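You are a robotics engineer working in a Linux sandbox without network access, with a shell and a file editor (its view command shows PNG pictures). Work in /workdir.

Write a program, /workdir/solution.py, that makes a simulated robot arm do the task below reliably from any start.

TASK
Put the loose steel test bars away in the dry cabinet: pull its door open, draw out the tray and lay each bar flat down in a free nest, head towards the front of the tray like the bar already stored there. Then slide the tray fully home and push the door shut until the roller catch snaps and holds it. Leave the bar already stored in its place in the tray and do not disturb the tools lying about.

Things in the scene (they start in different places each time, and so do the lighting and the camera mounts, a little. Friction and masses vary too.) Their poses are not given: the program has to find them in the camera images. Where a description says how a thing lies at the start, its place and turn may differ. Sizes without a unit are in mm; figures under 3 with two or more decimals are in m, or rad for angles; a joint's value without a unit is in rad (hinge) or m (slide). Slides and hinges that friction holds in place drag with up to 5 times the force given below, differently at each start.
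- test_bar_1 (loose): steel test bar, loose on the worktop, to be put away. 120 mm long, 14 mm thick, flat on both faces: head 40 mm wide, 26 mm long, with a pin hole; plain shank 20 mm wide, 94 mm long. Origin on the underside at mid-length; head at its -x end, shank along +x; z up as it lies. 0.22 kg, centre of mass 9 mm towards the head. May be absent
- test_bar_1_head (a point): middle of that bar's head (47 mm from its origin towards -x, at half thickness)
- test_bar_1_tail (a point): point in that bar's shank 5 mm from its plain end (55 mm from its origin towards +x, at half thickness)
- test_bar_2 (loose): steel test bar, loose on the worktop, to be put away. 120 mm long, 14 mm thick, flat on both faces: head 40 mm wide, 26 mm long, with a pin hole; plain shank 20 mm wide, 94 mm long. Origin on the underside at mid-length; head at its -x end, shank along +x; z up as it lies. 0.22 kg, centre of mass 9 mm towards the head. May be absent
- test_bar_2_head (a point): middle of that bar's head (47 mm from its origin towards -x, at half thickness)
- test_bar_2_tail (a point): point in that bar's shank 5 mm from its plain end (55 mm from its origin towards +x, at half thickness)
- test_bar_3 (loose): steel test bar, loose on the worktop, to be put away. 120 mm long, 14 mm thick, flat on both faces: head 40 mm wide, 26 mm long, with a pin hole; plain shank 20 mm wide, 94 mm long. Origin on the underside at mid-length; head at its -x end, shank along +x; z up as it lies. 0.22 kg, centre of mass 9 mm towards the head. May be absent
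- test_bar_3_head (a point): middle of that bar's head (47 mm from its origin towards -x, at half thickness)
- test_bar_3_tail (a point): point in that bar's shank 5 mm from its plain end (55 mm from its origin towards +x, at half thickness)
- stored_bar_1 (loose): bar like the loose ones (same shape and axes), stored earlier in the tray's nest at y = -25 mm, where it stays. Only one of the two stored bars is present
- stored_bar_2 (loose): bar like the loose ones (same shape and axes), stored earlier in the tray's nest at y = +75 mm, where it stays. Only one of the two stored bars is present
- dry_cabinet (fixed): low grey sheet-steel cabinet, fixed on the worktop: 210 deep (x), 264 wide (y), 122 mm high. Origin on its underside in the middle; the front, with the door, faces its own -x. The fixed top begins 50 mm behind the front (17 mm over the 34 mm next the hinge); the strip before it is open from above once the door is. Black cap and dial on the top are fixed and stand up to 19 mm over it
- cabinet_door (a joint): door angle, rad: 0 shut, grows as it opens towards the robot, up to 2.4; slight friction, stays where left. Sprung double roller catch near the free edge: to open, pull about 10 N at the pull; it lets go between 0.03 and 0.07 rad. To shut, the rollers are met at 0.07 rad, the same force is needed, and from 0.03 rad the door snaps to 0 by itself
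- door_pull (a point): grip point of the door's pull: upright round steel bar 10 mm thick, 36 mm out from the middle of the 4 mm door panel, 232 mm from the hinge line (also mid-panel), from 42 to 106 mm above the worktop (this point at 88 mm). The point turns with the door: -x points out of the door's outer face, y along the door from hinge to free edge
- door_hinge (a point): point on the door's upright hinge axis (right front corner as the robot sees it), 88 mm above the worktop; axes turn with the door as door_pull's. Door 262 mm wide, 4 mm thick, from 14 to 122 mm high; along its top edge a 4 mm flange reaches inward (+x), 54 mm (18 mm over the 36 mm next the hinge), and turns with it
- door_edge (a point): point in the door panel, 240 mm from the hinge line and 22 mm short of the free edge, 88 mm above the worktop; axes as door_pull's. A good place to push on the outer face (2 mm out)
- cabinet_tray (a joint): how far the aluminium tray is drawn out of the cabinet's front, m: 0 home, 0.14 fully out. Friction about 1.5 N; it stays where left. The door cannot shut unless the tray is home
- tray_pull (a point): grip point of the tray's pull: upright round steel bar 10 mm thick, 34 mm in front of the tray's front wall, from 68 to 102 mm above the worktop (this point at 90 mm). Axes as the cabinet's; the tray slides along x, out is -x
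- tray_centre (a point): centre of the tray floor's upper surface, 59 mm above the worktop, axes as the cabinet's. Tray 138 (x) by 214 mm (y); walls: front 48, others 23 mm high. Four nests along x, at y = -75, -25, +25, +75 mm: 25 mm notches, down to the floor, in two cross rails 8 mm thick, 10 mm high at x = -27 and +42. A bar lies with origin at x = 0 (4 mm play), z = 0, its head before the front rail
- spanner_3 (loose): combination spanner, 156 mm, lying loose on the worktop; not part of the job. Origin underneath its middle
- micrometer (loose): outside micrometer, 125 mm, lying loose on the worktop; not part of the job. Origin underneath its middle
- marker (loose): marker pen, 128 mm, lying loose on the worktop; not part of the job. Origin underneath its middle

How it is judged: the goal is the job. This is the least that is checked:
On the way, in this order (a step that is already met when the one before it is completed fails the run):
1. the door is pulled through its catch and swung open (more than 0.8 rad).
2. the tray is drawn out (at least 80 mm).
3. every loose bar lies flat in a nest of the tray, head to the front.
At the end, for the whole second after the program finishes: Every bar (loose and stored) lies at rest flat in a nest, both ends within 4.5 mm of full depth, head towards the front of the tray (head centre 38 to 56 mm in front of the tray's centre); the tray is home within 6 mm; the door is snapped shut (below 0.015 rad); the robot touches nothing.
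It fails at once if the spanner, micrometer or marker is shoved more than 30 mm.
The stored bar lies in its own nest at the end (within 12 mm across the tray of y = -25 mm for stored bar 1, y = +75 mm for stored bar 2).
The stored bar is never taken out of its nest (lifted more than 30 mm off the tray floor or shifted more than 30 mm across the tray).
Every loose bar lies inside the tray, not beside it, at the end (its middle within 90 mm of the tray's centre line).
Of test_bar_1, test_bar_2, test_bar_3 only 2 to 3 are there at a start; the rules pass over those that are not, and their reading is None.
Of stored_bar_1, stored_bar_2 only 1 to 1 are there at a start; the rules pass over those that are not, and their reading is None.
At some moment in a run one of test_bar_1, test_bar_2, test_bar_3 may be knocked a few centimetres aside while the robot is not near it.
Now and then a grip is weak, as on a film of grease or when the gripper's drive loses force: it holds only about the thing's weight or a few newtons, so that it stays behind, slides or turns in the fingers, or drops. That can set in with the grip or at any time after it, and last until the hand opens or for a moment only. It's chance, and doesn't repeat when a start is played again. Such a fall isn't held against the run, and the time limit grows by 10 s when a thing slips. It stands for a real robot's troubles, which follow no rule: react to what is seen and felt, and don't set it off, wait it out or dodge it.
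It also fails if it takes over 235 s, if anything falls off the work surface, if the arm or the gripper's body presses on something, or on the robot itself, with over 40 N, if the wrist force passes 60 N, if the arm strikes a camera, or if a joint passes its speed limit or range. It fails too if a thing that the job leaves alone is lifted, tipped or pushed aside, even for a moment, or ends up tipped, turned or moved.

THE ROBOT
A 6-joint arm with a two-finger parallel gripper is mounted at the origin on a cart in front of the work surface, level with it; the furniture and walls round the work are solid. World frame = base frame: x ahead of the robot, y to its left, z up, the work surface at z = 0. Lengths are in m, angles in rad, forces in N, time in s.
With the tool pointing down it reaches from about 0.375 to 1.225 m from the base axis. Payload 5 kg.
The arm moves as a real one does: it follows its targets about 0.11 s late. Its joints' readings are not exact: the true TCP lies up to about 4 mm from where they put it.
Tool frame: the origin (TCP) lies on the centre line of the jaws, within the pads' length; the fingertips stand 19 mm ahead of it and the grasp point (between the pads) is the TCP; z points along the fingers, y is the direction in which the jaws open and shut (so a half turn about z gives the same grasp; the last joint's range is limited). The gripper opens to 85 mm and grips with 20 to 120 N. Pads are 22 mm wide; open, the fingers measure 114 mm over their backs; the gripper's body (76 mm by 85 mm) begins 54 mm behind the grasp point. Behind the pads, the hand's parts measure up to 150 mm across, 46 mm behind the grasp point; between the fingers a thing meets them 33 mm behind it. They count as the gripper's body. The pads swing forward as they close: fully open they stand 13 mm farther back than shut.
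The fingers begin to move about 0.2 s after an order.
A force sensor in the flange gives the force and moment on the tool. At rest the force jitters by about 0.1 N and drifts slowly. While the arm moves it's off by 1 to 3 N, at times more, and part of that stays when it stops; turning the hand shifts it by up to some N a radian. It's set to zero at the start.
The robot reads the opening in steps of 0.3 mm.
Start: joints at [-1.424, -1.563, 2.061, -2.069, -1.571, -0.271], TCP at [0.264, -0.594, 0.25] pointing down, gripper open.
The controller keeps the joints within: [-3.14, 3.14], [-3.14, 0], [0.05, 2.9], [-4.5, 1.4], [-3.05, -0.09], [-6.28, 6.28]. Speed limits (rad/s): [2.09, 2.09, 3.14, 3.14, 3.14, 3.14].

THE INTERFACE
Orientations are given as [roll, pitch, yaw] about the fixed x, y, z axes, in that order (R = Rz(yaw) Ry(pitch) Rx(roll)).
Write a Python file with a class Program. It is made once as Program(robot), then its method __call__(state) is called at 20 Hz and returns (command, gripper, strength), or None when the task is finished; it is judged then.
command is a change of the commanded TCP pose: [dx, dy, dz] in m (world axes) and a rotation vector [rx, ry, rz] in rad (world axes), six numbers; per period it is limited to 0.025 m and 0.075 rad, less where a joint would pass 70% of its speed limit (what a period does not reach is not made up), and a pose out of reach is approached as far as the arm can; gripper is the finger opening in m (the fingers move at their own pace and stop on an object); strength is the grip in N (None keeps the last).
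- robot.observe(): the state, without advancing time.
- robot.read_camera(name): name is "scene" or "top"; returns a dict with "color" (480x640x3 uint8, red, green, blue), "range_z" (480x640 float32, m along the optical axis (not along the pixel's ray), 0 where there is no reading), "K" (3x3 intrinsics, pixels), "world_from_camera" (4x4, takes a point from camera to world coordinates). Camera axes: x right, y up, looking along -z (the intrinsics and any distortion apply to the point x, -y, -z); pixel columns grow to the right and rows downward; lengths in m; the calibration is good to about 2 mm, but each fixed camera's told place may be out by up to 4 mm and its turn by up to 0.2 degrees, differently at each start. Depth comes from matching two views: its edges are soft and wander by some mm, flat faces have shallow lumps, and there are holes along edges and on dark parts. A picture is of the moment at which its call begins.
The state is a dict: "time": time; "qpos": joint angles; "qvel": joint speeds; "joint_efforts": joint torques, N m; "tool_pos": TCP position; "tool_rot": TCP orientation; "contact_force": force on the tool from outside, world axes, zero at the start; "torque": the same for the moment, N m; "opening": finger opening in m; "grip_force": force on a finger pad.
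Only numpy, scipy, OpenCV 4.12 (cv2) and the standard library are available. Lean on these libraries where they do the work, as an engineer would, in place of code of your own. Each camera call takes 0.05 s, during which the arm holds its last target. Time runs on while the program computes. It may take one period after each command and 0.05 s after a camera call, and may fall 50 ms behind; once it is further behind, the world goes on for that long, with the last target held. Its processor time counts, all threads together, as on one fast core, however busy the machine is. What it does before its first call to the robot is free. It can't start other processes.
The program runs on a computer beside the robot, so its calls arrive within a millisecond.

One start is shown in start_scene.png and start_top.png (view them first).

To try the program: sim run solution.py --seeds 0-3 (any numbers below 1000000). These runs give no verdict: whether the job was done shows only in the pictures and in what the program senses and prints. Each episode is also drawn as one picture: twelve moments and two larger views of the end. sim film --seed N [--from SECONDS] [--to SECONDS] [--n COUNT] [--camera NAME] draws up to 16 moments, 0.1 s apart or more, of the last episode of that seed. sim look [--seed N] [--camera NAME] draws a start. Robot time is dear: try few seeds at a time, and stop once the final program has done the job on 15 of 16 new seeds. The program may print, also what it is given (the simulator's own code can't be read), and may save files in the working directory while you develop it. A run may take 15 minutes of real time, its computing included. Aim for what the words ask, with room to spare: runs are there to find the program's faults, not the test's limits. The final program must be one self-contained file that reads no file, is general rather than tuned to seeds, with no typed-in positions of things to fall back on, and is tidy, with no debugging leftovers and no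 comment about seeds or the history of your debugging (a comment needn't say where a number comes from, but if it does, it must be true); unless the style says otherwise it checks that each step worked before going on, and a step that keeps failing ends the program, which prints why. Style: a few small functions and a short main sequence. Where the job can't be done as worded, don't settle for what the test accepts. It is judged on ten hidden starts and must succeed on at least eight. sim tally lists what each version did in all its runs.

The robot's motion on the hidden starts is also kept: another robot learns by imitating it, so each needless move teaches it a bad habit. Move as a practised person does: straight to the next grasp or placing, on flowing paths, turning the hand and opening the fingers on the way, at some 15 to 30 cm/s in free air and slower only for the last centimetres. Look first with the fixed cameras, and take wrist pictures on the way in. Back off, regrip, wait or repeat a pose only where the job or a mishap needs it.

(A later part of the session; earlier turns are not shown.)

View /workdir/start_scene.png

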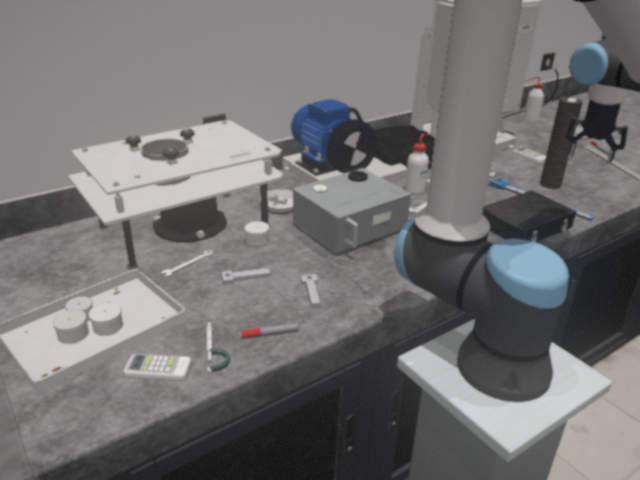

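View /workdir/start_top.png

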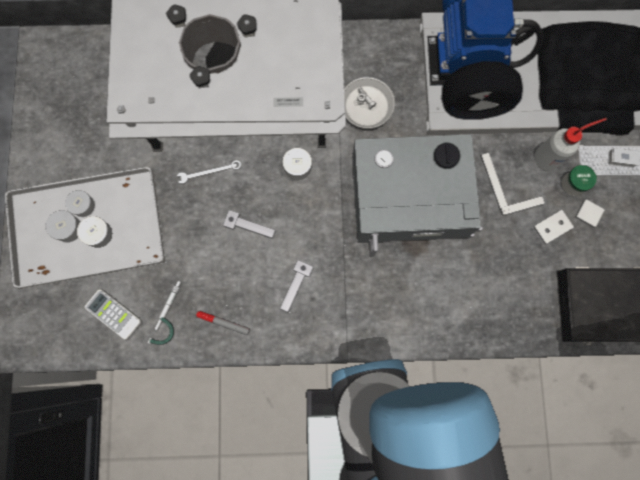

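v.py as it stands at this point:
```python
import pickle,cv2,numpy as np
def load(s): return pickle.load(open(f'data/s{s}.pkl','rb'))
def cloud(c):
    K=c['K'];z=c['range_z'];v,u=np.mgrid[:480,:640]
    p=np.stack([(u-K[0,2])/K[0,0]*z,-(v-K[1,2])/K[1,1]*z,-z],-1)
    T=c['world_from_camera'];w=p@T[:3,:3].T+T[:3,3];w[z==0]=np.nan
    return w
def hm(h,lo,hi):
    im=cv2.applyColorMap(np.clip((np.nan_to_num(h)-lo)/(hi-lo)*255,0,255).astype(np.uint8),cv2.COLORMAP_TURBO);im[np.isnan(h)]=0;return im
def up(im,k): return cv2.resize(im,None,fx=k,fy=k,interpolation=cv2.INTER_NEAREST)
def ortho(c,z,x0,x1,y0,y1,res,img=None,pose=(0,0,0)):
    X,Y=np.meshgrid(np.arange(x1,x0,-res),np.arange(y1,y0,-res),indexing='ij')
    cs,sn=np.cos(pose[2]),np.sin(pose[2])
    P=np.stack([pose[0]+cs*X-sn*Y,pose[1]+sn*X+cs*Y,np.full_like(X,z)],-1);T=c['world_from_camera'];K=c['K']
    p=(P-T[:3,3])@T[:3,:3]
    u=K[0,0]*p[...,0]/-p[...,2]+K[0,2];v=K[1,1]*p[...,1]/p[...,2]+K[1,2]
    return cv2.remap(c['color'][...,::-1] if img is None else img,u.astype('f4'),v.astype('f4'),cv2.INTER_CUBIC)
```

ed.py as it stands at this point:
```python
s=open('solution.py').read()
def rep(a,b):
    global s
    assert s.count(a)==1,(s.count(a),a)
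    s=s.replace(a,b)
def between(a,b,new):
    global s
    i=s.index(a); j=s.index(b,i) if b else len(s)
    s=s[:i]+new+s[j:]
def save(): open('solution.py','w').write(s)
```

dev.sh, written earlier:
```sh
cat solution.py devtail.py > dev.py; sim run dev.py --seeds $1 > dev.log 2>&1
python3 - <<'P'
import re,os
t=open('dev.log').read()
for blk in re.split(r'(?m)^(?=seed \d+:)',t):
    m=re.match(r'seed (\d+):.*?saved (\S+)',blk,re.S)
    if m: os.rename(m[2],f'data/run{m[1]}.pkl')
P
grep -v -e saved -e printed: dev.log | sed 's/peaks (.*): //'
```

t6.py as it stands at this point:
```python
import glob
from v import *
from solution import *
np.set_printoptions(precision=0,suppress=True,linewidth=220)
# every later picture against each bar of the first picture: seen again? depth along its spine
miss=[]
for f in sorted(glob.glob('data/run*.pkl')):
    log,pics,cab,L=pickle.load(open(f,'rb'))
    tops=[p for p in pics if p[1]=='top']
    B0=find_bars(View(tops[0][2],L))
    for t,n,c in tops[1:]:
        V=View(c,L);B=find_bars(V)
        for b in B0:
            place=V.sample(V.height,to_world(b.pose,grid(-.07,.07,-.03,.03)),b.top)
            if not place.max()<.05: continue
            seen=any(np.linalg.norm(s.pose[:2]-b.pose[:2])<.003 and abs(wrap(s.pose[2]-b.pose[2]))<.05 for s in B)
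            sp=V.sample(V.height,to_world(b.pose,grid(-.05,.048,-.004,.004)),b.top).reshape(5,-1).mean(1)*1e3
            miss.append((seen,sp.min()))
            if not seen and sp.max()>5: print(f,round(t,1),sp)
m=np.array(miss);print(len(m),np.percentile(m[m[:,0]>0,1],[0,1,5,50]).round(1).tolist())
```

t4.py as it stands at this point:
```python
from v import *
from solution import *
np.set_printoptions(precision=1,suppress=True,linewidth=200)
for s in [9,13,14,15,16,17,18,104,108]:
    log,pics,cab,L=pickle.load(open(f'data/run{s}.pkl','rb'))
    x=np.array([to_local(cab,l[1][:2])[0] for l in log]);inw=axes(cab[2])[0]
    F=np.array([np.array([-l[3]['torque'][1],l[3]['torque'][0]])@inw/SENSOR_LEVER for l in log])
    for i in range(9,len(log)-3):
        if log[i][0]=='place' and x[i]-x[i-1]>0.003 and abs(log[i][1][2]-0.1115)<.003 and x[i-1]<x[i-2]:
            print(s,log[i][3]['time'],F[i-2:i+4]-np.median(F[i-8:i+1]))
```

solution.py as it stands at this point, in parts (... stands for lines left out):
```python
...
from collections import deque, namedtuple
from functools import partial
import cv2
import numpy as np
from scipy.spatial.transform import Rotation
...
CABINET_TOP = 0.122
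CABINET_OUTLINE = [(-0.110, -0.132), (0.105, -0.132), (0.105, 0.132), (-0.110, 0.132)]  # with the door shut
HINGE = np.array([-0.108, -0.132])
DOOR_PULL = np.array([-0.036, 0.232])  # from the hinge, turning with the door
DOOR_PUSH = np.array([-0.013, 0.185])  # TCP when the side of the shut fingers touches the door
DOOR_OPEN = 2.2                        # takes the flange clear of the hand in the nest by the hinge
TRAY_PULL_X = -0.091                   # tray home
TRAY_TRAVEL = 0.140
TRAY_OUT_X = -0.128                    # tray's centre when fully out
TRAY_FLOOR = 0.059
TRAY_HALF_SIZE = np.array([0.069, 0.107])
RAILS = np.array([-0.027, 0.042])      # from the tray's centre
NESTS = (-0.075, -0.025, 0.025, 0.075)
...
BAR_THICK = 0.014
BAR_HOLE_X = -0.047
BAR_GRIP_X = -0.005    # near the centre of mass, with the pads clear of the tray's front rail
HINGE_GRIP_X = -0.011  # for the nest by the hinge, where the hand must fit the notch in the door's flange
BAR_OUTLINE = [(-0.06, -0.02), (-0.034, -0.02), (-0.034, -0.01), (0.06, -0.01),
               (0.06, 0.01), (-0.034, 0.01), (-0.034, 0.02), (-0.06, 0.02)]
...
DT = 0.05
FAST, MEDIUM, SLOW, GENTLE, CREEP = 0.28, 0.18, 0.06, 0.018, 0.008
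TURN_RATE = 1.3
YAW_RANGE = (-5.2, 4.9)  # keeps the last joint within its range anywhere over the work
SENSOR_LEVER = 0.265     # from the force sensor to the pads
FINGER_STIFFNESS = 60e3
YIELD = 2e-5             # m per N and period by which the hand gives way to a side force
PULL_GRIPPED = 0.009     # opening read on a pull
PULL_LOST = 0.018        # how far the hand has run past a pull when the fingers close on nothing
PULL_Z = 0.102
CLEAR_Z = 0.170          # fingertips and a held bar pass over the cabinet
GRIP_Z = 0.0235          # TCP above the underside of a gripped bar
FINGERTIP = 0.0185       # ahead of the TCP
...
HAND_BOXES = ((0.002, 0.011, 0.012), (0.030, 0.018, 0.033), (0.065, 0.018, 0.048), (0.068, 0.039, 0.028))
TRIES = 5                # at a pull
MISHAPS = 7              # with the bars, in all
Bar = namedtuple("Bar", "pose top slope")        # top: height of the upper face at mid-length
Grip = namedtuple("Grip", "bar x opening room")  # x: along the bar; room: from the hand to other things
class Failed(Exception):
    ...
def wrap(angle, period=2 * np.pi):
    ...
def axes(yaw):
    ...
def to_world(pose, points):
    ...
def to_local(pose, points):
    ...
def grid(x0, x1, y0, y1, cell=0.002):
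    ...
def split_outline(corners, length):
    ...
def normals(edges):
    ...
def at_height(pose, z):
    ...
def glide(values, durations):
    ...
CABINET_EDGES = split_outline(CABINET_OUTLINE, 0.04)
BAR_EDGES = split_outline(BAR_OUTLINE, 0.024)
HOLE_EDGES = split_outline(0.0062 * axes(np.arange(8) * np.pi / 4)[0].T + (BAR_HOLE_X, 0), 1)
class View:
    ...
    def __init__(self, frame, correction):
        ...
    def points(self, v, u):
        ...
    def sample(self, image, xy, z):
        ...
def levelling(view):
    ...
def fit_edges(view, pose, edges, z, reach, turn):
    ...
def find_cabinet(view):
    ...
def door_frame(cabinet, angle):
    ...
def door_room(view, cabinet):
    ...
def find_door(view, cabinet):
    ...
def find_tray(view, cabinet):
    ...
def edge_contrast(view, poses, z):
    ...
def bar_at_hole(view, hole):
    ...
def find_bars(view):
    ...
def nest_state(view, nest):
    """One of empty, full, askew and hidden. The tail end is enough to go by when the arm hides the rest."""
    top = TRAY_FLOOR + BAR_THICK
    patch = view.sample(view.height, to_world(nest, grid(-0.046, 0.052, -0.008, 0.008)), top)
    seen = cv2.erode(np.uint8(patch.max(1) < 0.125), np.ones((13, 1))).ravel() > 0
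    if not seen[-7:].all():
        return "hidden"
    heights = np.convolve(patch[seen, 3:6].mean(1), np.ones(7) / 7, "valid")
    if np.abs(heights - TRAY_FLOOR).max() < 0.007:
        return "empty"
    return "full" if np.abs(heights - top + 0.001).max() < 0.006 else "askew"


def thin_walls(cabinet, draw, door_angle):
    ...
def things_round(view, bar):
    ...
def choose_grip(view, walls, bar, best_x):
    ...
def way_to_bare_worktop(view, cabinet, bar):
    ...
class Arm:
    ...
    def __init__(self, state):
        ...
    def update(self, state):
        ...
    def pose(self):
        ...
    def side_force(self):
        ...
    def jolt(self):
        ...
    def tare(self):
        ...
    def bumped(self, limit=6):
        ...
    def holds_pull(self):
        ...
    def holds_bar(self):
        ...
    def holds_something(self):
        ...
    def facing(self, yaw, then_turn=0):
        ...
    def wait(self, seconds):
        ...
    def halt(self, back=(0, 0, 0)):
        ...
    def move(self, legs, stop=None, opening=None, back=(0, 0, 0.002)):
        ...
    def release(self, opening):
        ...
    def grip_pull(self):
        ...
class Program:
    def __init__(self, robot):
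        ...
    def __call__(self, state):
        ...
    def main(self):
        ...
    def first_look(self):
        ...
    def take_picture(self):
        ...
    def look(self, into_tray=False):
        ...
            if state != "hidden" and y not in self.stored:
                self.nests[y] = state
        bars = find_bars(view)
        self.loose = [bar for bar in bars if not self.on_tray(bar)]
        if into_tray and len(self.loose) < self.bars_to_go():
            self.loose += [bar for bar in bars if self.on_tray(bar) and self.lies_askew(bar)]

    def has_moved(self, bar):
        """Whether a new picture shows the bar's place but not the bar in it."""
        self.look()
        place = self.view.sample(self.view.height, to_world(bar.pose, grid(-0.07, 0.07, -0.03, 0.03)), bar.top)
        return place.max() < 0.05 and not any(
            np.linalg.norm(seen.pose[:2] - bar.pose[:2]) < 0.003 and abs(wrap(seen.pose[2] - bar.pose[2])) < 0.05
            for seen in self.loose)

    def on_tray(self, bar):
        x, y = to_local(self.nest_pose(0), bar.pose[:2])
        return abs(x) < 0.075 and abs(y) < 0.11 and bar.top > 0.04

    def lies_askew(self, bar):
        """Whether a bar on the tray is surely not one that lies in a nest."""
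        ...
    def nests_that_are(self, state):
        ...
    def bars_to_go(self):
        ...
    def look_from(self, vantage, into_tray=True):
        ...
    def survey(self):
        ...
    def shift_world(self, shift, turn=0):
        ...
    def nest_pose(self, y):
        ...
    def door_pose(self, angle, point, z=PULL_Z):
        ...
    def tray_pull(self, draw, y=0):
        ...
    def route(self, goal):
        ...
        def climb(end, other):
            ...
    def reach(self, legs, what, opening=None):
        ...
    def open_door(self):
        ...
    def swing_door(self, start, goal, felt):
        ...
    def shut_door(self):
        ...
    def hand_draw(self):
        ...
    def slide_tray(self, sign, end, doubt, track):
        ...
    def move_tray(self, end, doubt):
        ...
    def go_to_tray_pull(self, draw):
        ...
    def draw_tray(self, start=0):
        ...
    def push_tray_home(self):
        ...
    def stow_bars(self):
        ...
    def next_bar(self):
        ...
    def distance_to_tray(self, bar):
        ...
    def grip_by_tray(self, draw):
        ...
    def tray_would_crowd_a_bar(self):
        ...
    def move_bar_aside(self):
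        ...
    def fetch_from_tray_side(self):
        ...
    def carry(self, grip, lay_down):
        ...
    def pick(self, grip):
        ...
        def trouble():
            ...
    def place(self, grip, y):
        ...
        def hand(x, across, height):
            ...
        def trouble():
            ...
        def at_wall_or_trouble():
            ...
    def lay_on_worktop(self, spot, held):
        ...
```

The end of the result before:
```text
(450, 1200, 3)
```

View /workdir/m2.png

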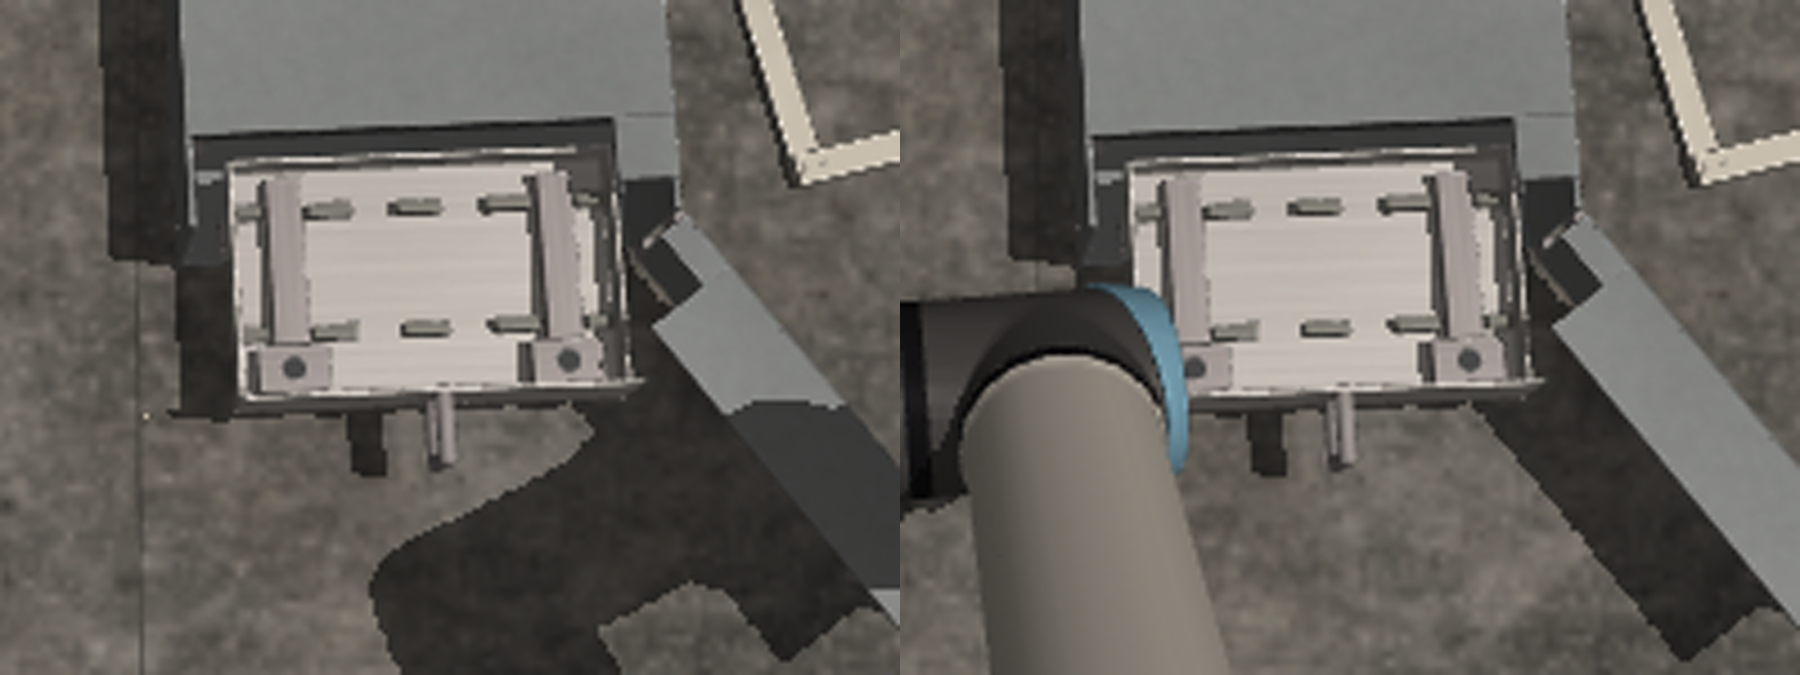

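```bash
cd /workdir && cat > t7.py <<'P'
import glob
from v import *
from solution import *
np.set_printoptions(precision=0,suppress=True,linewidth=220)
D={y:[] for y in NESTS};E={y:[] for y in NESTS}
for f in sorted(glob.glob('data/run*.pkl')):
    log,pics,cab,L=pickle.load(open(f,'rb'))
    for t,n,c in pics:
        if n!='top': continue
        V=View(c,L)
        d=find_tray(V,cab)
        if not d or d<.137: continue
        for y in NESTS:
            nest=np.r_[to_world(cab,(TRAY_OUT_X,y)),cab[2]]
            st=nest_state(V,nest)
            if st=='hidden': continue
            patch=V.sample(V.height,to_world(nest,grid(-0.046,0.052,-0.008,0.008)),.073)
            seen = cv2.erode(np.uint8(patch.max(1) < 0.125), np.ones((13, 1))).ravel() > 0
            h=np.convolve(patch[seen,3:6].mean(1),np.ones(7)/7,'valid')*1e3-59
            if st=='askew': print(f,round(t,1),y,h[::3])
            if st=='full' : D[y].append((h.min(),h.max(),seen.all()))
            if st=='empty' : E[y].append((h.min(),h.max(),seen.all()))
for y in NESTS:
    for nm,X in(('full',D),('empty',E)):
        a=np.array(X[y]);print(y,nm,len(a),int(a[:,2].sum()),np.percentile(a[:,0],[0,5,50]).round(1).tolist(),np.percentile(a[:,1],[50,95,100]).round(1).tolist())
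P
python3 t7.py
```

```text
data/run16.pkl 20.2 0.025 [18. 17. 17. 17. 16. 15. 14. 15. 16. 16. 17. 16. 12.  7.  4.]
data/run16.pkl 21.1 0.025 [18. 17. 16. 15. 14. 15. 16. 18. 19. 18. 18. 16. 11.  5.  1.]
data/run18.pkl 20.7 0.025 [ 6. 13. 18. 19. 18. 16. 14.  9.  3.  0. -0. -1. -1. -2. -2.]
data/run18.pkl 20.7 0.075 [12. 13. 18. 26. 31. 31. 27. 21. 18. 16. 15. 14. 14. 13. 13.]
data/run18.pkl 21.7 0.025 [ 7. 14. 19. 19. 17. 16. 14. 10.  4.  1. -0.  0. -0. -0. -0.]
data/run18.pkl 21.7 0.075 [15. 15. 17. 24. 29. 29. 25. 18. 14. 14. 13. 13. 13. 12. 11.]
-0.075 full 20 18 [7.4, 8.5, 11.0] [15.5, 17.6, 17.8]
-0.075 empty 51 40 [-4.0, -3.4, -1.6] [1.1, 3.4, 4.0]
-0.025 full 40 30 [8.5, 9.3, 11.8] [14.9, 16.9, 18.5]
-0.025 empty 30 19 [-3.7, -3.5, -2.0] [1.3, 2.8, 4.3]
0.025 full 12 7 [9.5, 9.5, 10.5] [14.6, 16.0, 16.3]
0.025 empty 46 36 [-4.5, -3.8, -1.8] [1.3, 4.8, 5.2]
0.075 full 44 42 [9.2, 9.4, 11.0] [14.5, 16.2, 17.3]
0.075 empty 14 10 [-3.4, -3.3, -1.9] [1.8, 4.1, 5.2]
```

```bash
cd /workdir && cat > t8.py <<'P'
import glob
from v import *
from solution import *
np.set_printoptions(precision=1,suppress=True,linewidth=220)
R=[]
for f in sorted(glob.glob('data/run*.pkl')):
    log,pics,cab,L=pickle.load(open(f,'rb'))
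    for t,n,c in pics:
        if n!='top': continue
        V=View(c,L)
        d=find_tray(V,cab)
        if not d or d<.137: continue
        for y in NESTS:
            nest=np.r_[to_world(cab,(TRAY_OUT_X,y)),cab[2]]
            st=nest_state(V,nest)
            if st=='hidden': continue
            patch=V.sample(V.height,to_world(nest,grid(-0.046,0.052,-0.008,0.008)),.073)
            R.append((st,y,patch,f,t))
pickle.dump(R,open('nests.pkl','wb'))
for name,fn in dict(centre=lambda p:p[:,3:6].mean(1),ridge=lambda p:cv2.blur(p,(3,1))[:,1:-1].max(1)).items():
  for w in (7,13):
    for st in('empty','full','askew'):
        a=[]
        for s,y,p,f,t in R:
            if s!=st: continue
            seen = cv2.erode(np.uint8(p.max(1) < 0.125), np.ones((13, 1))).ravel() > 0
            h=fn(p[seen]);k=min(w,len(h))
            h=np.convolve(h,np.ones(k)/k,'valid')*1e3-59
            a.append((h.min(),h.max(),h.mean(),seen.sum()))
        a=np.array(a)
        print(name,w,st,'min',np.percentile(a[:,0],[0,5,50,100]),'max',np.percentile(a[:,1],[0,50,95,100]),'mean',np.percentile(a[:,2],[0,50,100]),a[:,3].min())
P
python3 t8.py
```

```text
centre 7 empty min [-4.5 -3.6 -1.8  2.5] max [-1.8  1.3  4.1  5.2] mean [-2.7 -0.1  3.8] 8.0
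centre 7 full min [ 7.4  9.2 11.3 13.8] max [11.4 14.8 17.  18.5] mean [10.6 13.  15.6] 9.0
centre 7 askew min [-2.  -1.6  2.  12.2] max [17.6 19.1 30.8 31.1] mean [ 7.4 14.4 18.9] 50.0
centre 13 empty min [-4.4 -3.1 -1.4  2.7] max [-2.3  1.   3.5  4.7] mean [-2.7 -0.1  3.8] 8.0
centre 13 full min [ 8.5  9.9 11.7 14. ] max [11.1 14.2 16.4 18.2] mean [10.4 12.9 16. ] 9.0
centre 13 askew min [-1.8 -1.4  5.9 13.2] max [17.5 18.2 28.3 28.8] mean [ 7.7 14.9 19.8] 50.0
ridge 7 empty min [-3.8 -2.7 -0.8  3.5] max [-0.7  2.2  5.  14.9] mean [-1.7  0.8 11.1] 8.0
ridge 7 full min [ 9.   9.8 11.7 14. ] max [12.6 15.2 17.9 20. ] mean [11.  13.4 16.1] 9.0
ridge 7 askew min [-1.5 -1.2 12.4 16.4] max [20.9 26.5 32.8 33.1] mean [ 8.2 19.4 23.1] 50.0
ridge 13 empty min [-3.3 -2.5 -0.5  7.9] max [-1.2  1.8  4.4 13.6] mean [-2.   0.8 11.3] 8.0
ridge 13 full min [ 9.5 10.3 12.1 14.5] max [12.4 14.7 17.  18.8] mean [10.8 13.4 16.4] 9.0
ridge 13 askew min [-1.1 -0.8 13.  19.3] max [19.4 25.9 30.2 30.7] mean [ 8.5 20.2 23.6] 50.0
```

```bash
cd /workdir && python3 - <<'P'
from ed import *
between('''    def has_moved(self, bar):''','''    def on_tray(self''','''    def has_moved(self, bar):
        """Whether a new picture shows bare worktop where part of the bar lay. Shadows do not affect depth."""
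        view = self.take_picture()
        spine = view.sample(view.height, to_world(bar.pose, grid(-0.05, 0.048, -0.004, 0.004)), bar.top)
        return bool(np.any(spine.reshape(5, -1).mean(1) < 0.005))

''')
rep('''    heights = np.convolve(patch[seen, 3:6].mean(1), np.ones(7) / 7, "valid")
    if np.abs(heights - TRAY_FLOOR).max() < 0.007:
        return "empty"
    return "full" if np.abs(heights - top + 0.001).max() < 0.006 else "askew"
''','''    heights = np.convolve(patch[seen, 3:6].mean(1) - TRAY_FLOOR, np.ones(7) / 7, "valid")
    if np.abs(heights).max() < 0.008:
        return "empty"
    return "full" if heights.min() > 0.005 and heights.max() < 0.020 else "askew"
''')
save()
P
cat > f5.py <<'P'
_Q=Program
class Program(_Q):
    def first_look(s):
        super().first_look()
        print('counts',[len(find_bars(s.take_picture())) for _ in range(12)])
    def has_moved(s,bar):
        r=super().has_moved(bar)
        B=find_bars(s.view)
        print('   has_moved',r,'seen in colour',[str((b.pose-bar.pose)*[1e3,1e3,57.3]) for b in B if np.linalg.norm(b.pose[:2]-bar.pose[:2])<.02])
        return r
    def carry(s,*a):
        r=yield from super().carry(*a)
        if s.cnt['place']==1:
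            yield from s.survey()
            for _ in range(8):
                V=s.take_picture()
                p=V.sample(V.height,to_world(s.nest_pose(-.075),grid(-0.046,0.052,-0.008,0.008)),.073)
                h=np.convolve(p[:,3:6].mean(1),np.ones(7)/7,'valid')*1e3-59
                print('   hinge nest',round(h.min(),1),round(h.max(),1),h.argmin(),h.argmax())
                yield from s.arm.wait(.05)
        return r
P
bash dev.sh 212 f5.py
```

```text
seed 212: stopped at 54.45 s: the program stopped with an error, or used up its computing time (54.45 s)
  {'wrist_N': 23.86, 'joint_speed': 0.51}
    Traceback (most recent call last):
      File "/workdir/dev.py", line 928, in __call__
    OSError: [Errno 27] File too large
    counts [3, 3, 3, 3, 3, 3, 3, 3, 3, 3, 3, 3]
       shift [-0.   4.1] turn 0.0
    5.0-8.1 swing_door 2.2 
       shift [2.4 0.8] turn 0.0
    0.0-8.4 open_door None 
    11.7-13.3 slide True [-231.    -1.1]
       shift [ 0.  -0.3] turn 3.5
       tray eeef 3 ['[516.1 133.1 171.3]@14', '[550.  219.1   8.2]@14', '[421.1 328.4  27.4]@14'] []
    13.7-16.8 pick True bar [516.1 133.1 171.3] top 14 x -11 op 36 room 6
    16.8-22.3 place True nest -75 z 6.9 dxy [-5.   0.1]
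       tray feef 3 ['[550.  219.1   8.5]@14', '[421.2 328.7  27.2]@14'] ['[ -3.1 -75.9]', '[ 0.4 74.6]']
    22.3-24.2 survey None 
       hinge nest 4.6 12.6 24 40
       hinge nest 8.4 13.0 20 41
       hinge nest 7.0 13.1 21 0
       hinge nest 9.3 14.5 17 39
       hinge nest 8.6 13.1 13 34
       hinge nest 7.7 12.6 22 0
       hinge nest 8.9 12.8 29 0
       hinge nest 8.9 12.2 24 38
       has_moved False seen in colour []
    25.1-28.8 pick True bar [550.  219.1   8.5] top 14 x -5 op 36 room 6
    28.8-29.2 place False nest -25 z -37.2 dxy [ 30.9 329.6]
    29.4-31.5 pick True bar [550.  219.1   8.5] top 14 x -5 op 36 room 6
    31.5-35.8 place True nest -25 z 1.4 dxy [-1.1  0. ]
       has_moved False seen in colour ['[ 0.1 -0.1  0.1]']
    35.8-39.4 pick True bar [421.2 328.6  27.2] top 14 x -5 op 36 room 6
    39.4-43.9 place True nest 25 z 1.4 dxy [-0.9  0. ]
       tray ffff 3 [] ['[ 2.3 74.2]', '[-2.8 24. ]']
    46.3-48.1 slide True [-91.1   0.1]
    48.5-54.4 shut_door None 
seed 212 drawn, picture: /workdir/pics/film_90_212.png
1 run
```

```bash
cd /workdir && rm -f data/r[0-9]*_*.pkl && python3 - <<'P'
from ed import *
between('''    def has_moved(self, bar):''','''    def on_tray(self''','''    def has_moved(self, bar):
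        """Whether a new picture shows the bar a little aside, or bare worktop where part of it lay.

        Merely not finding it tells nothing, as the arm or its shadow may lie across it.
        """
        view = self.take_picture()
        offset = min((np.linalg.norm(seen.pose[:2] - bar.pose[:2]) for seen in find_bars(view)), default=0)
        spine = view.sample(view.height, to_world(bar.pose, grid(-0.05, 0.048, -0.004, 0.004)), bar.top)
        return 0.005 < offset < 0.035 or np.any(spine.reshape(5, -1).mean(1) < 0.0035)

''')
rep('heights.min() > 0.005 and','heights.min() > 0.004 and')
save()
P
awk 'length>120' solution.py; python3 t7.py; cat > t9.py <<'P'
import glob
from v import *
import solution as S
from solution import *
n=0;hits=[]
class F:
    def take_picture(s): return s.v
for f in sorted(glob.glob('data/run*.pkl')):
    log,pics,cab,L=pickle.load(open(f,'rb'))
    tops=[p for p in pics if p[1]=='top'];B0=find_bars(View(tops[0][2],L));o=F();row=['']*len(B0)
    for t,_,c in tops[1:]:
        o.v=View(c,L)
        for i,b in enumerate(B0): row[i]+='M' if Program.has_moved(o,b) else '.'
    print(f[5:-4],*row)
P
python3 t9.py
```

```text
data/run16.pkl 20.2 0.025 [18. 17. 17. 17. 16. 15. 14. 15. 16. 16. 17. 16. 12.  7.  4.]
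data/run16.pkl 21.1 0.025 [18. 17. 16. 15. 14. 15. 16. 18. 19. 18. 18. 16. 11.  5.  1.]
data/run18.pkl 20.7 0.025 [ 6. 13. 18. 19. 18. 16. 14.  9.  3.  0. -0. -1. -1. -2. -2.]
data/run18.pkl 20.7 0.075 [12. 13. 18. 26. 31. 31. 27. 21. 18. 16. 15. 14. 14. 13. 13.]
data/run18.pkl 21.7 0.025 [ 7. 14. 19. 19. 17. 16. 14. 10.  4.  1. -0.  0. -0. -0. -0.]
data/run18.pkl 21.7 0.075 [15. 15. 17. 24. 29. 29. 25. 18. 14. 14. 13. 13. 13. 12. 11.]
-0.075 full 20 18 [7.4, 8.5, 11.0] [15.5, 17.6, 17.8]
-0.075 empty 51 40 [-4.0, -3.4, -1.6] [1.1, 3.4, 4.0]
-0.025 full 40 30 [8.5, 9.3, 11.8] [14.9, 16.9, 18.5]
-0.025 empty 30 19 [-3.7, -3.5, -2.0] [1.3, 2.8, 4.3]
0.025 full 12 7 [9.5, 9.5, 10.5] [14.6, 16.0, 16.3]
0.025 empty 46 36 [-4.5, -3.8, -1.8] [1.3, 4.8, 5.2]
0.075 full 44 42 [9.2, 9.4, 11.0] [14.5, 16.2, 17.3]
0.075 empty 14 10 [-3.4, -3.3, -1.9] [1.8, 4.1, 5.2]
run0 ...MMMMMMM .......MMM .....MMMMM
run1 ....M.MMM ......MMM ..MMM.MMM
run10 ...MMMMMMMMM ..MMMMMMMMMM
run104 ........MMM ...MM.M.MMM ......MMMMM
run108 ......MMM ...MM.MM.
run11 ......MMM ....MMMMM ..MMM.MMM
run12 .......MMMMM .MMMMMMMMMMM
run13 ...MMM.MMM .......MMM
run14 ...MMMMMM ......MMM
run15 .....MMMMM .......MMM
run16 ...MMMMMMM .......MMM
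run17 ...MMMMMMMMMM ........MMMMM ........MMMMM
run18 ..MMMMMMMM MMMMMMMMMM
run2 ...MMMMM .....MMM
run212 ...MMM.MMM .....MMMMM .......MMM
run3 .....M.MMM ...MMMMMMM .......MMM
run4 ......MMMMM ........MMM
run5 ...MMMMM .....MMM
run6 ...M.M.MMM .....MMMMM ...MMMMMMM
run7 ....MMMMM ......MMM ..MMMMMMM
run8 ..MMM.M.MMM ..MMMMMMMMM
run9 .....MMMMMMMMMM ...MMMMMMMMMMMM
```

```bash
cd /workdir && python3 - <<'P'
from v import *
from solution import *
for s in (18,12):
    log,pics,cab,L=pickle.load(open(f'data/run{s}.pkl','rb'))
    for t,_,c in pics[:4]: print(s,round(t,1),[np.round(b.pose*[1e3,1e3,57.3]).tolist() for b in find_bars(View(c,L))])
P
sim run solution.py --seeds 300-307 2>&1 | tee final_a.log | grep -v drawn | sed 's/peaks (.*): //'
```

```text
18 0.0 [[534.0, 207.0, 115.0], [512.0, 350.0, 117.0]]
18 8.2 [[534.0, 206.0, 116.0], [487.0, 317.0, 116.0]]
18 13.5 [[534.0, 206.0, 116.0], [487.0, 317.0, 116.0], [538.0, 61.0, -7.0]]
18 20.7 [[523.0, 59.0, 81.0], [487.0, 317.0, 116.0]]
12 0.0 [[588.0, 313.0, 145.0], [465.0, 259.0, 35.0]]
12 8.2 [[588.0, 313.0, 145.0], [465.0, 259.0, 35.0]]
12 13.4 [[588.0, 314.0, 144.0], [535.0, 266.0, 35.0]]
12 14.3 [[588.0, 314.0, 144.0], [535.0, 266.0, 35.0]]
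seed 300: ran (40.6 s)
  {'wrist_N': 29.65, 'joint_speed': 0.53}
seed 301: ran (50.05 s, 0.05 s of it while the program computed)
  {'wrist_N': 22.78, 'joint_speed': 0.59}
seed 302: ran (40.75 s, 0.05 s of it while the program computed)
  {'wrist_N': 29.84, 'joint_speed': 0.52}
seed 303: ran (39.55 s)
  {'wrist_N': 29.97, 'joint_speed': 0.62}
seed 304: ran (42.75 s)
  {'wrist_N': 29.91, 'joint_speed': 0.53}
seed 305: ran (50.3 s, 0.05 s of it while the program computed)
  {'wrist_N': 29.75, 'joint_speed': 0.52}
seed 306: ran (40.4 s)
  {'wrist_N': 24.13, 'joint_speed': 0.52}
seed 307: ran (44.35 s)
  {'wrist_N': 23.27, 'joint_speed': 0.53}
8 run
```

```bash
cd /workdir && sim run solution.py --seeds 308-315 2>&1 | tee final_b.log | grep -v drawn | sed 's/peaks (.*): //'; sim tally | tail -4
python3 - <<'P'
import re,subprocess,cv2,numpy as np,glob
t=open('final_a.log').read()+open('final_b.log').read()
tiles=[];ends=[]
for s,T in re.findall(r'seed (\d+): ran \(([\d.]+)',t):
    at='%.1f'%(float(T)-9.2)
    o=subprocess.run(f'sim film --seed {s} --from {at} --to {at} --n 1 --camera top',shell=True,capture_output=True,text=True).stdout
    a=cv2.imread(o.split()[-1])[130:290,300:490]
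    a=cv2.resize(a,None,fx=2.4,fy=2.4,interpolation=cv2.INTER_CUBIC);cv2.putText(a,s,(5,25),0,.8,(0,0,255),2);tiles.append(a)
    e=cv2.imread(re.search(r'seed %s drawn, picture: (\S+)'%s,t)[1])[675+90:675+350,60:520].copy();cv2.putText(e,s,(5,25),0,.8,(0,0,255),2);ends.append(e)
for n,x in(('m.png',tiles),('m2.png',ends)): cv2.imwrite(n,np.vstack([np.hstack(x[i:i+4]) for i in range(0,len(x),4)]))
P
```

View /workdir/m.png

View /workdir/m2.png

```text
seed 308: ran (56.96 s, 0.06 s of it while the program computed)
  {'wrist_N': 30.0, 'joint_speed': 0.54}
seed 309: ran (47.97 s, 0.07 s of it while the program computed)
  {'wrist_N': 30.35, 'joint_speed': 0.52}
seed 310: ran (50.01 s, 0.06 s of it while the program computed)
  {'wrist_N': 30.01, 'joint_speed': 0.6}
  printed:
    Stopped: there is no room for the fingers beside a bar
seed 311: ran (52.71 s, 0.06 s of it while the program computed)
  {'wrist_N': 30.33, 'joint_speed': 0.53}
seed 312: ran (42.6 s, 0.05 s of it while the program computed)
  {'wrist_N': 29.32, 'joint_speed': 0.53}
seed 313: ran (49.15 s)
  {'wrist_N': 29.9, 'joint_speed': 0.6}
seed 314: ran (42.45 s)
  {'wrist_N': 29.57, 'joint_speed': 0.52}
seed 315: ran (42.45 s)
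  {'wrist_N': 29.7, 'joint_speed': 0.52}
8 run
version 22, dev.py: 2 runs, on seeds 104,212; peak wrist force 29 N, highest fall 3 mm, largest shift of a thing to be left alone 0 mm
version 23, solution.py: 16 runs, on seeds 200-215; peak wrist force 30 N, highest fall 3 mm, largest shift of a thing to be left alone 0 mm
version 24, dev.py: 1 runs, on seeds 212; peak wrist force 24 N, highest fall 3 mm, largest shift of a thing to be left alone 0 mm
version 25, solution.py as it stands: 16 runs, on seeds 300-315; peak wrist force 30 N, highest fall 3 mm, largest shift of a thing to be left alone 0 mm
```

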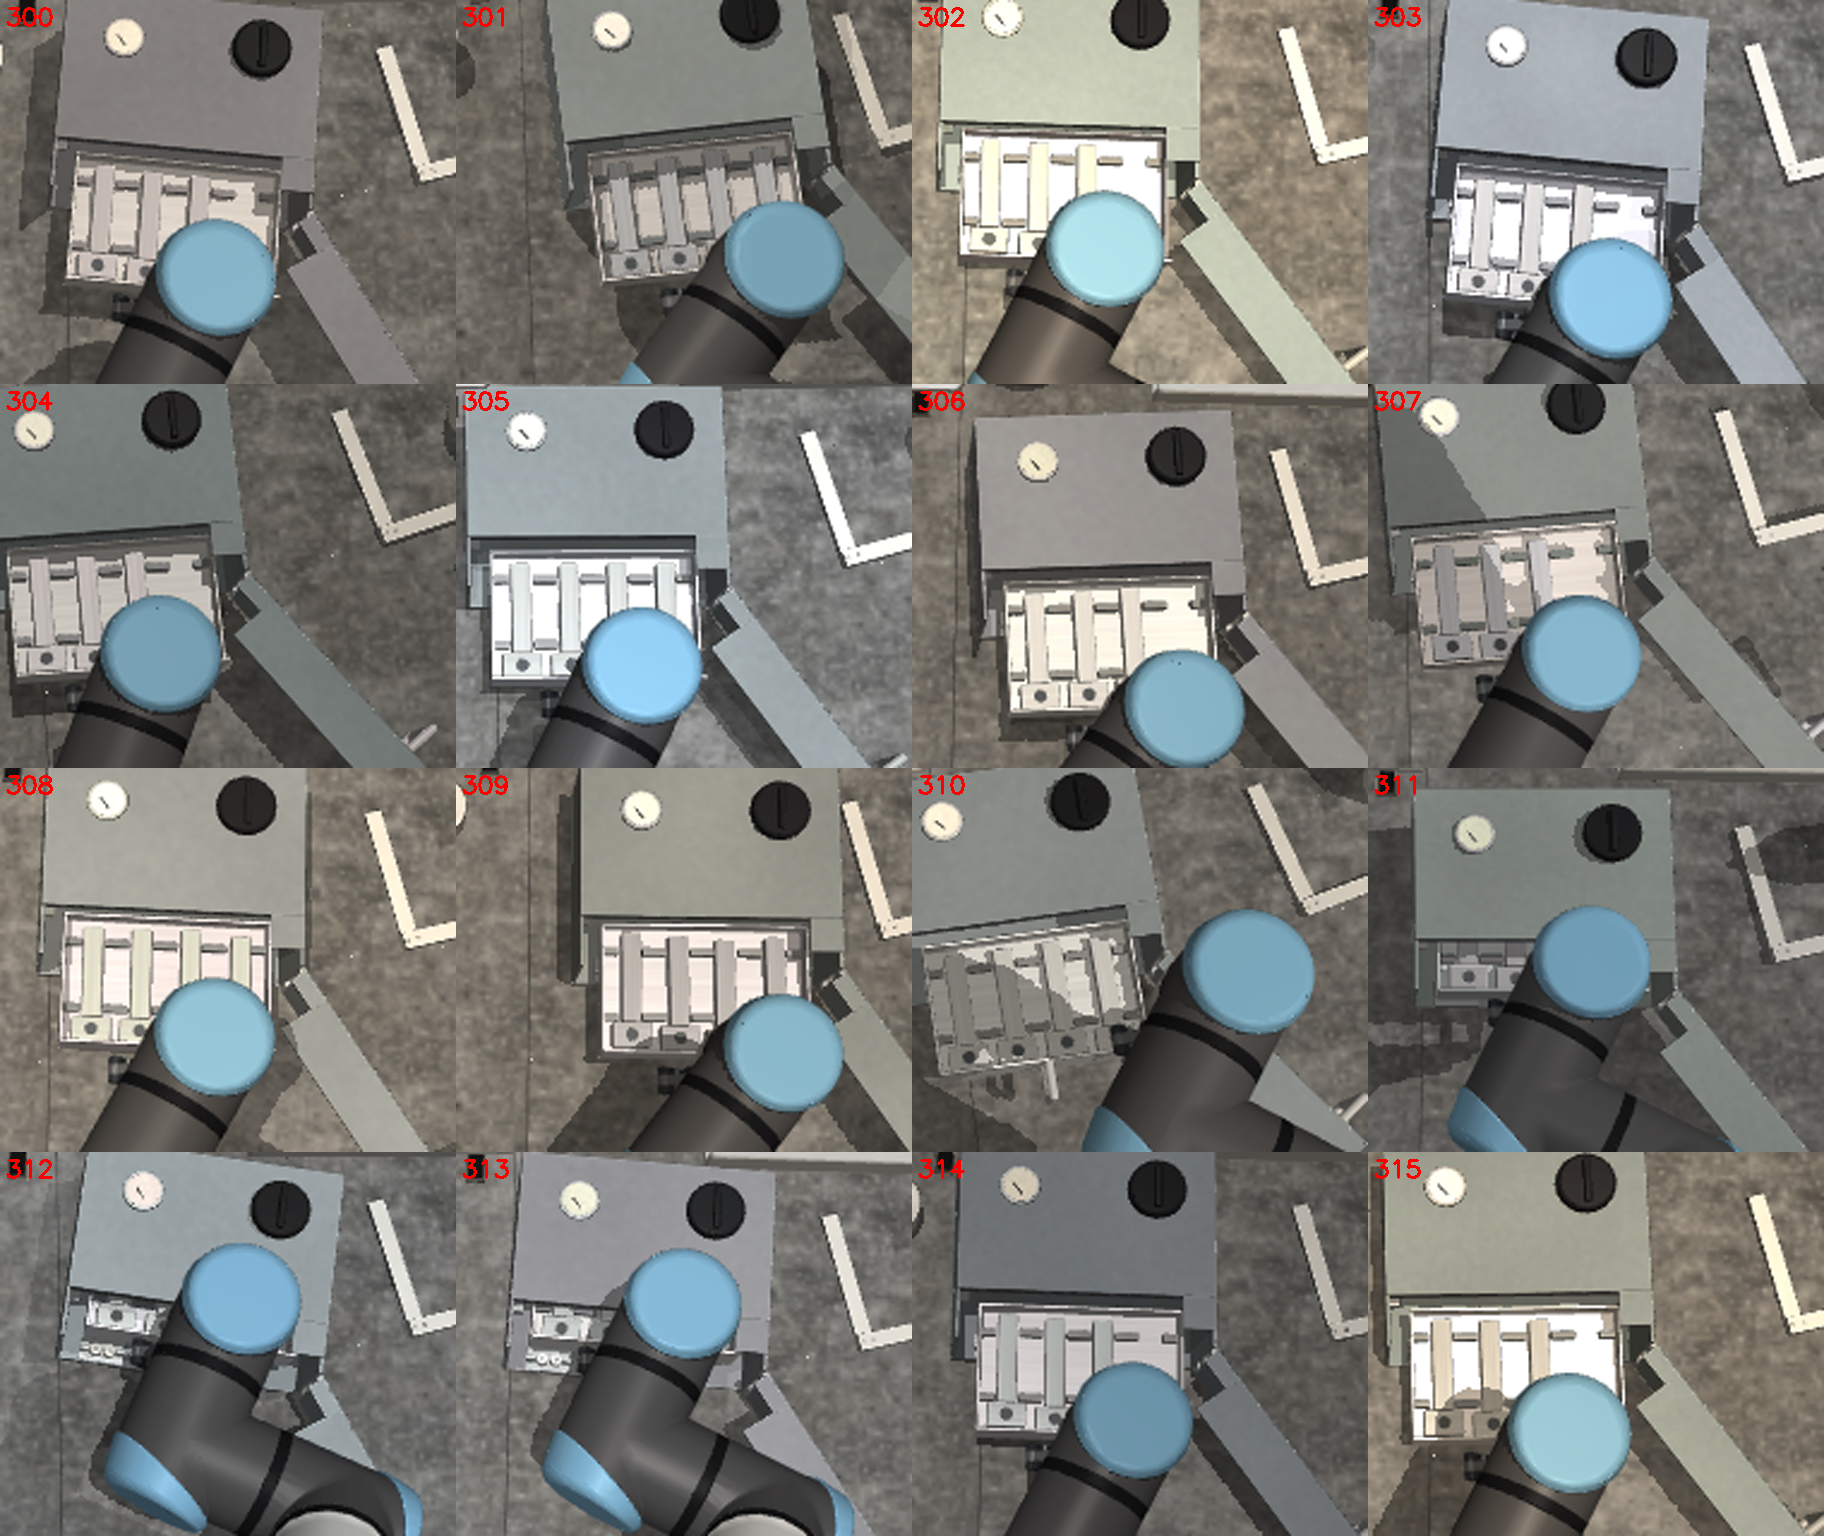

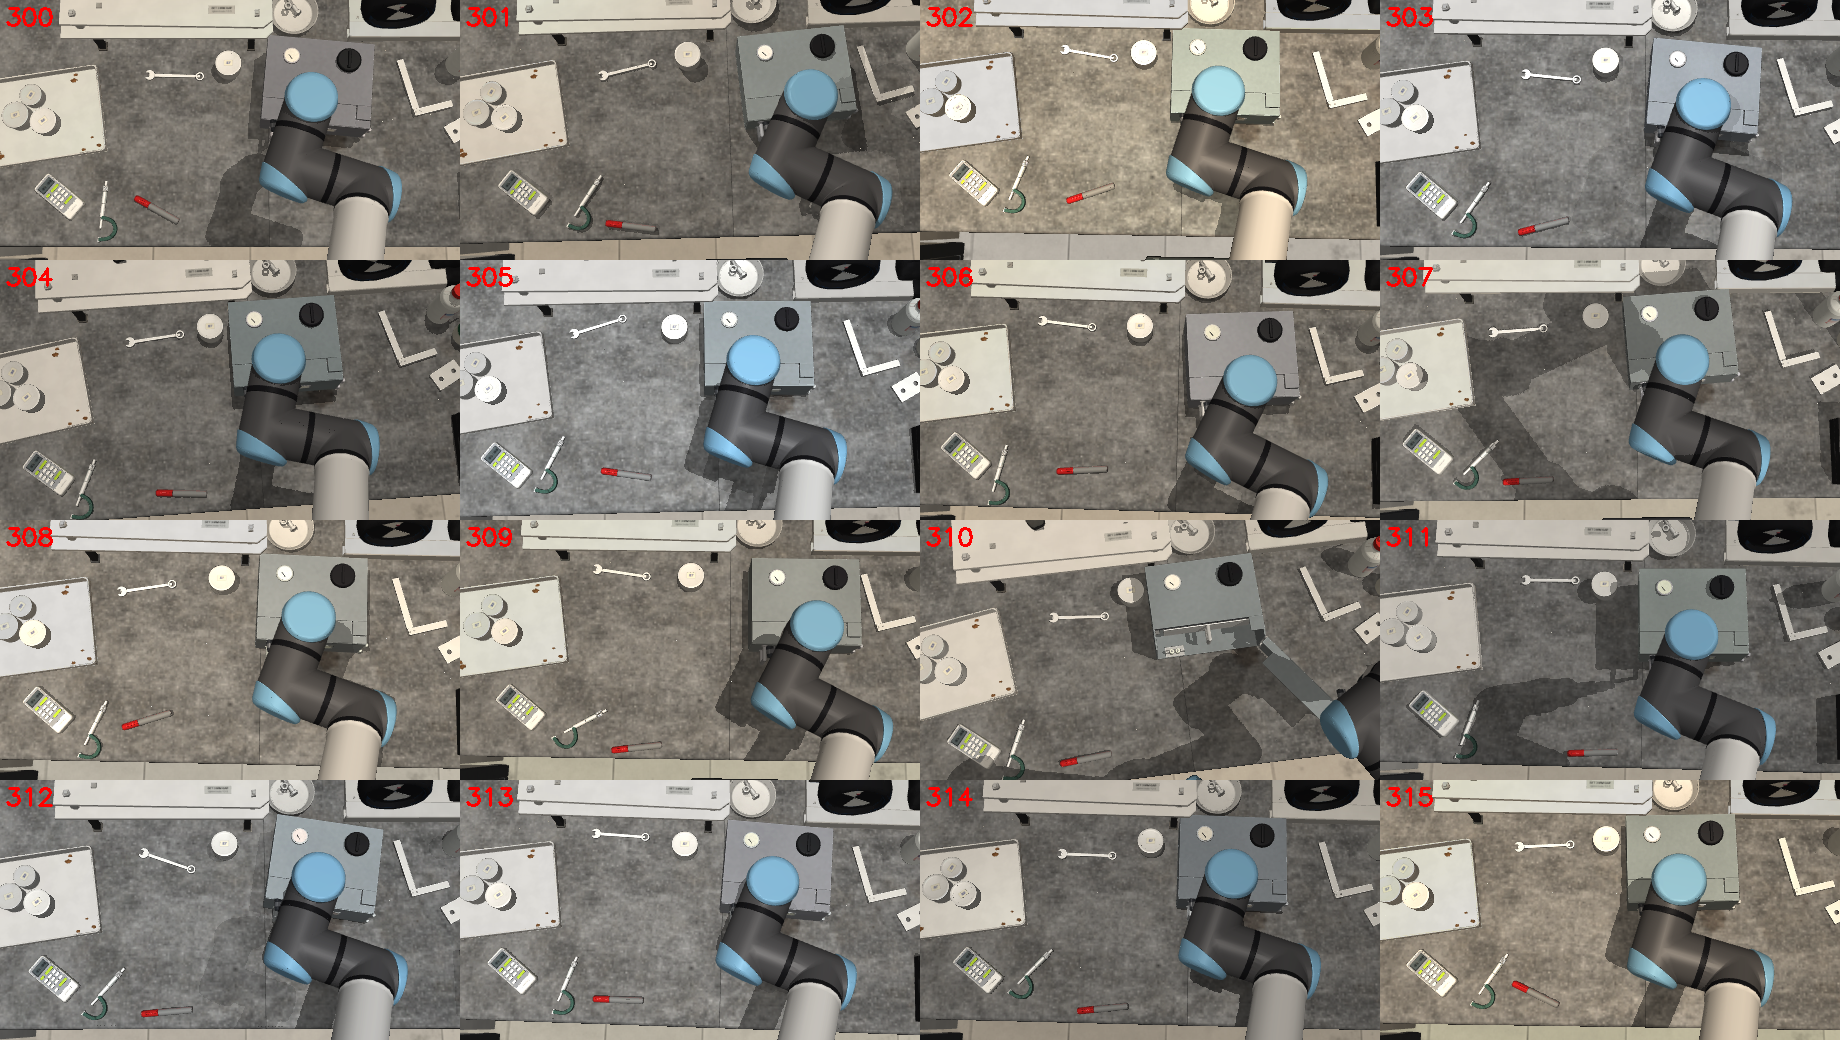

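```bash
cd /workdir && python3 - <<'P'
import subprocess,cv2,numpy as np
tiles=[]
for s,at in ((311,41.6),(312,31.2),(313,37.8),(310,39),(310,42.5),(310,50)):
    o=subprocess.run(f'sim film --seed {s} --from {at} --to {at} --n 1 --camera top',shell=True,capture_output=True,text=True).stdout
    a=cv2.imread(o.split()[-1])[:340,160:600]
    a=cv2.resize(a,None,fx=1.45,fy=1.45,interpolation=cv2.INTER_CUBIC);cv2.putText(a,f'{s} {at}',(5,55),0,.8,(0,0,255),2);tiles.append(a)
cv2.imwrite('m.png',np.vstack([np.hstack(tiles[:3]),np.hstack(tiles[3:])]))
P
grep -n -i -E "seed|debug|print\(|open\(" solution.py; wc -l solution.py; sim tally | tail -2
```

View /workdir/m.png

```text
469:            print("Stopped:", reason)
885 solution.py
version 24, dev.py: 1 runs, on seeds 212; peak wrist force 24 N, highest fall 3 mm, largest shift of a thing to be left alone 0 mm
version 25, solution.py as it stands: 16 runs, on seeds 300-315; peak wrist force 30 N, highest fall 3 mm, largest shift of a thing to be left alone 0 mm
```

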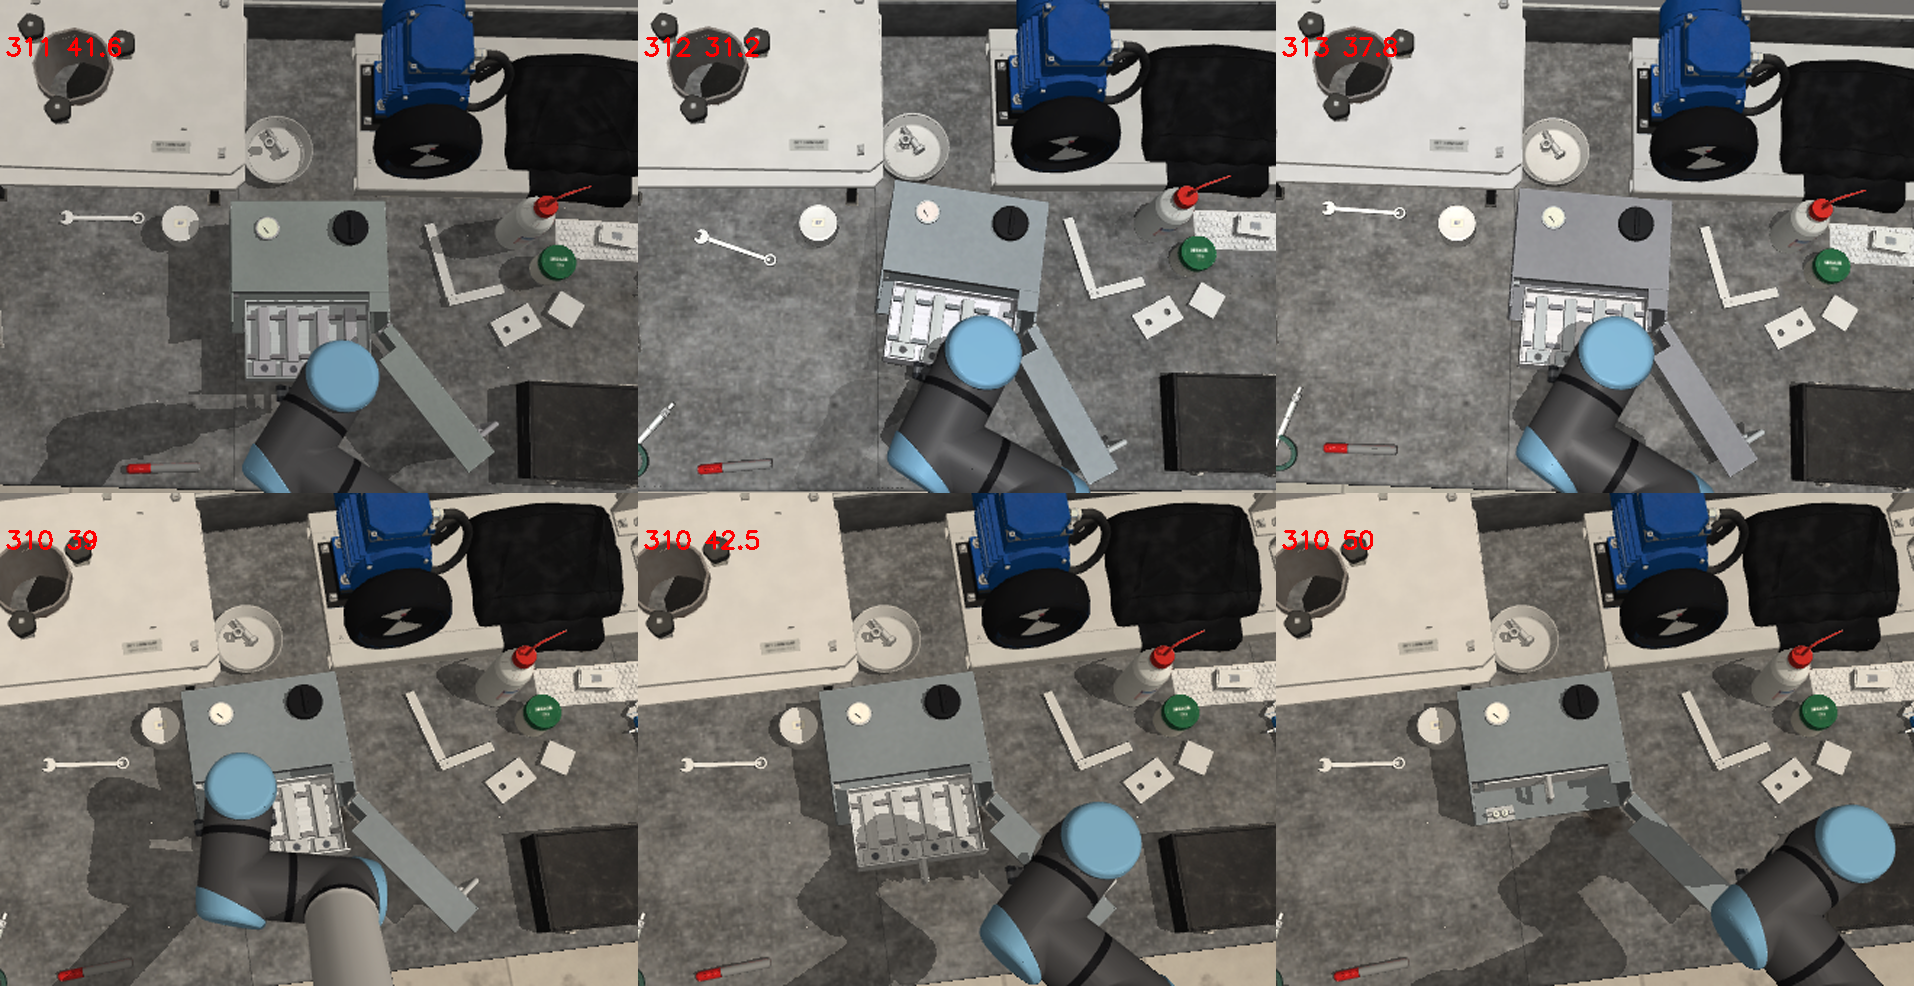

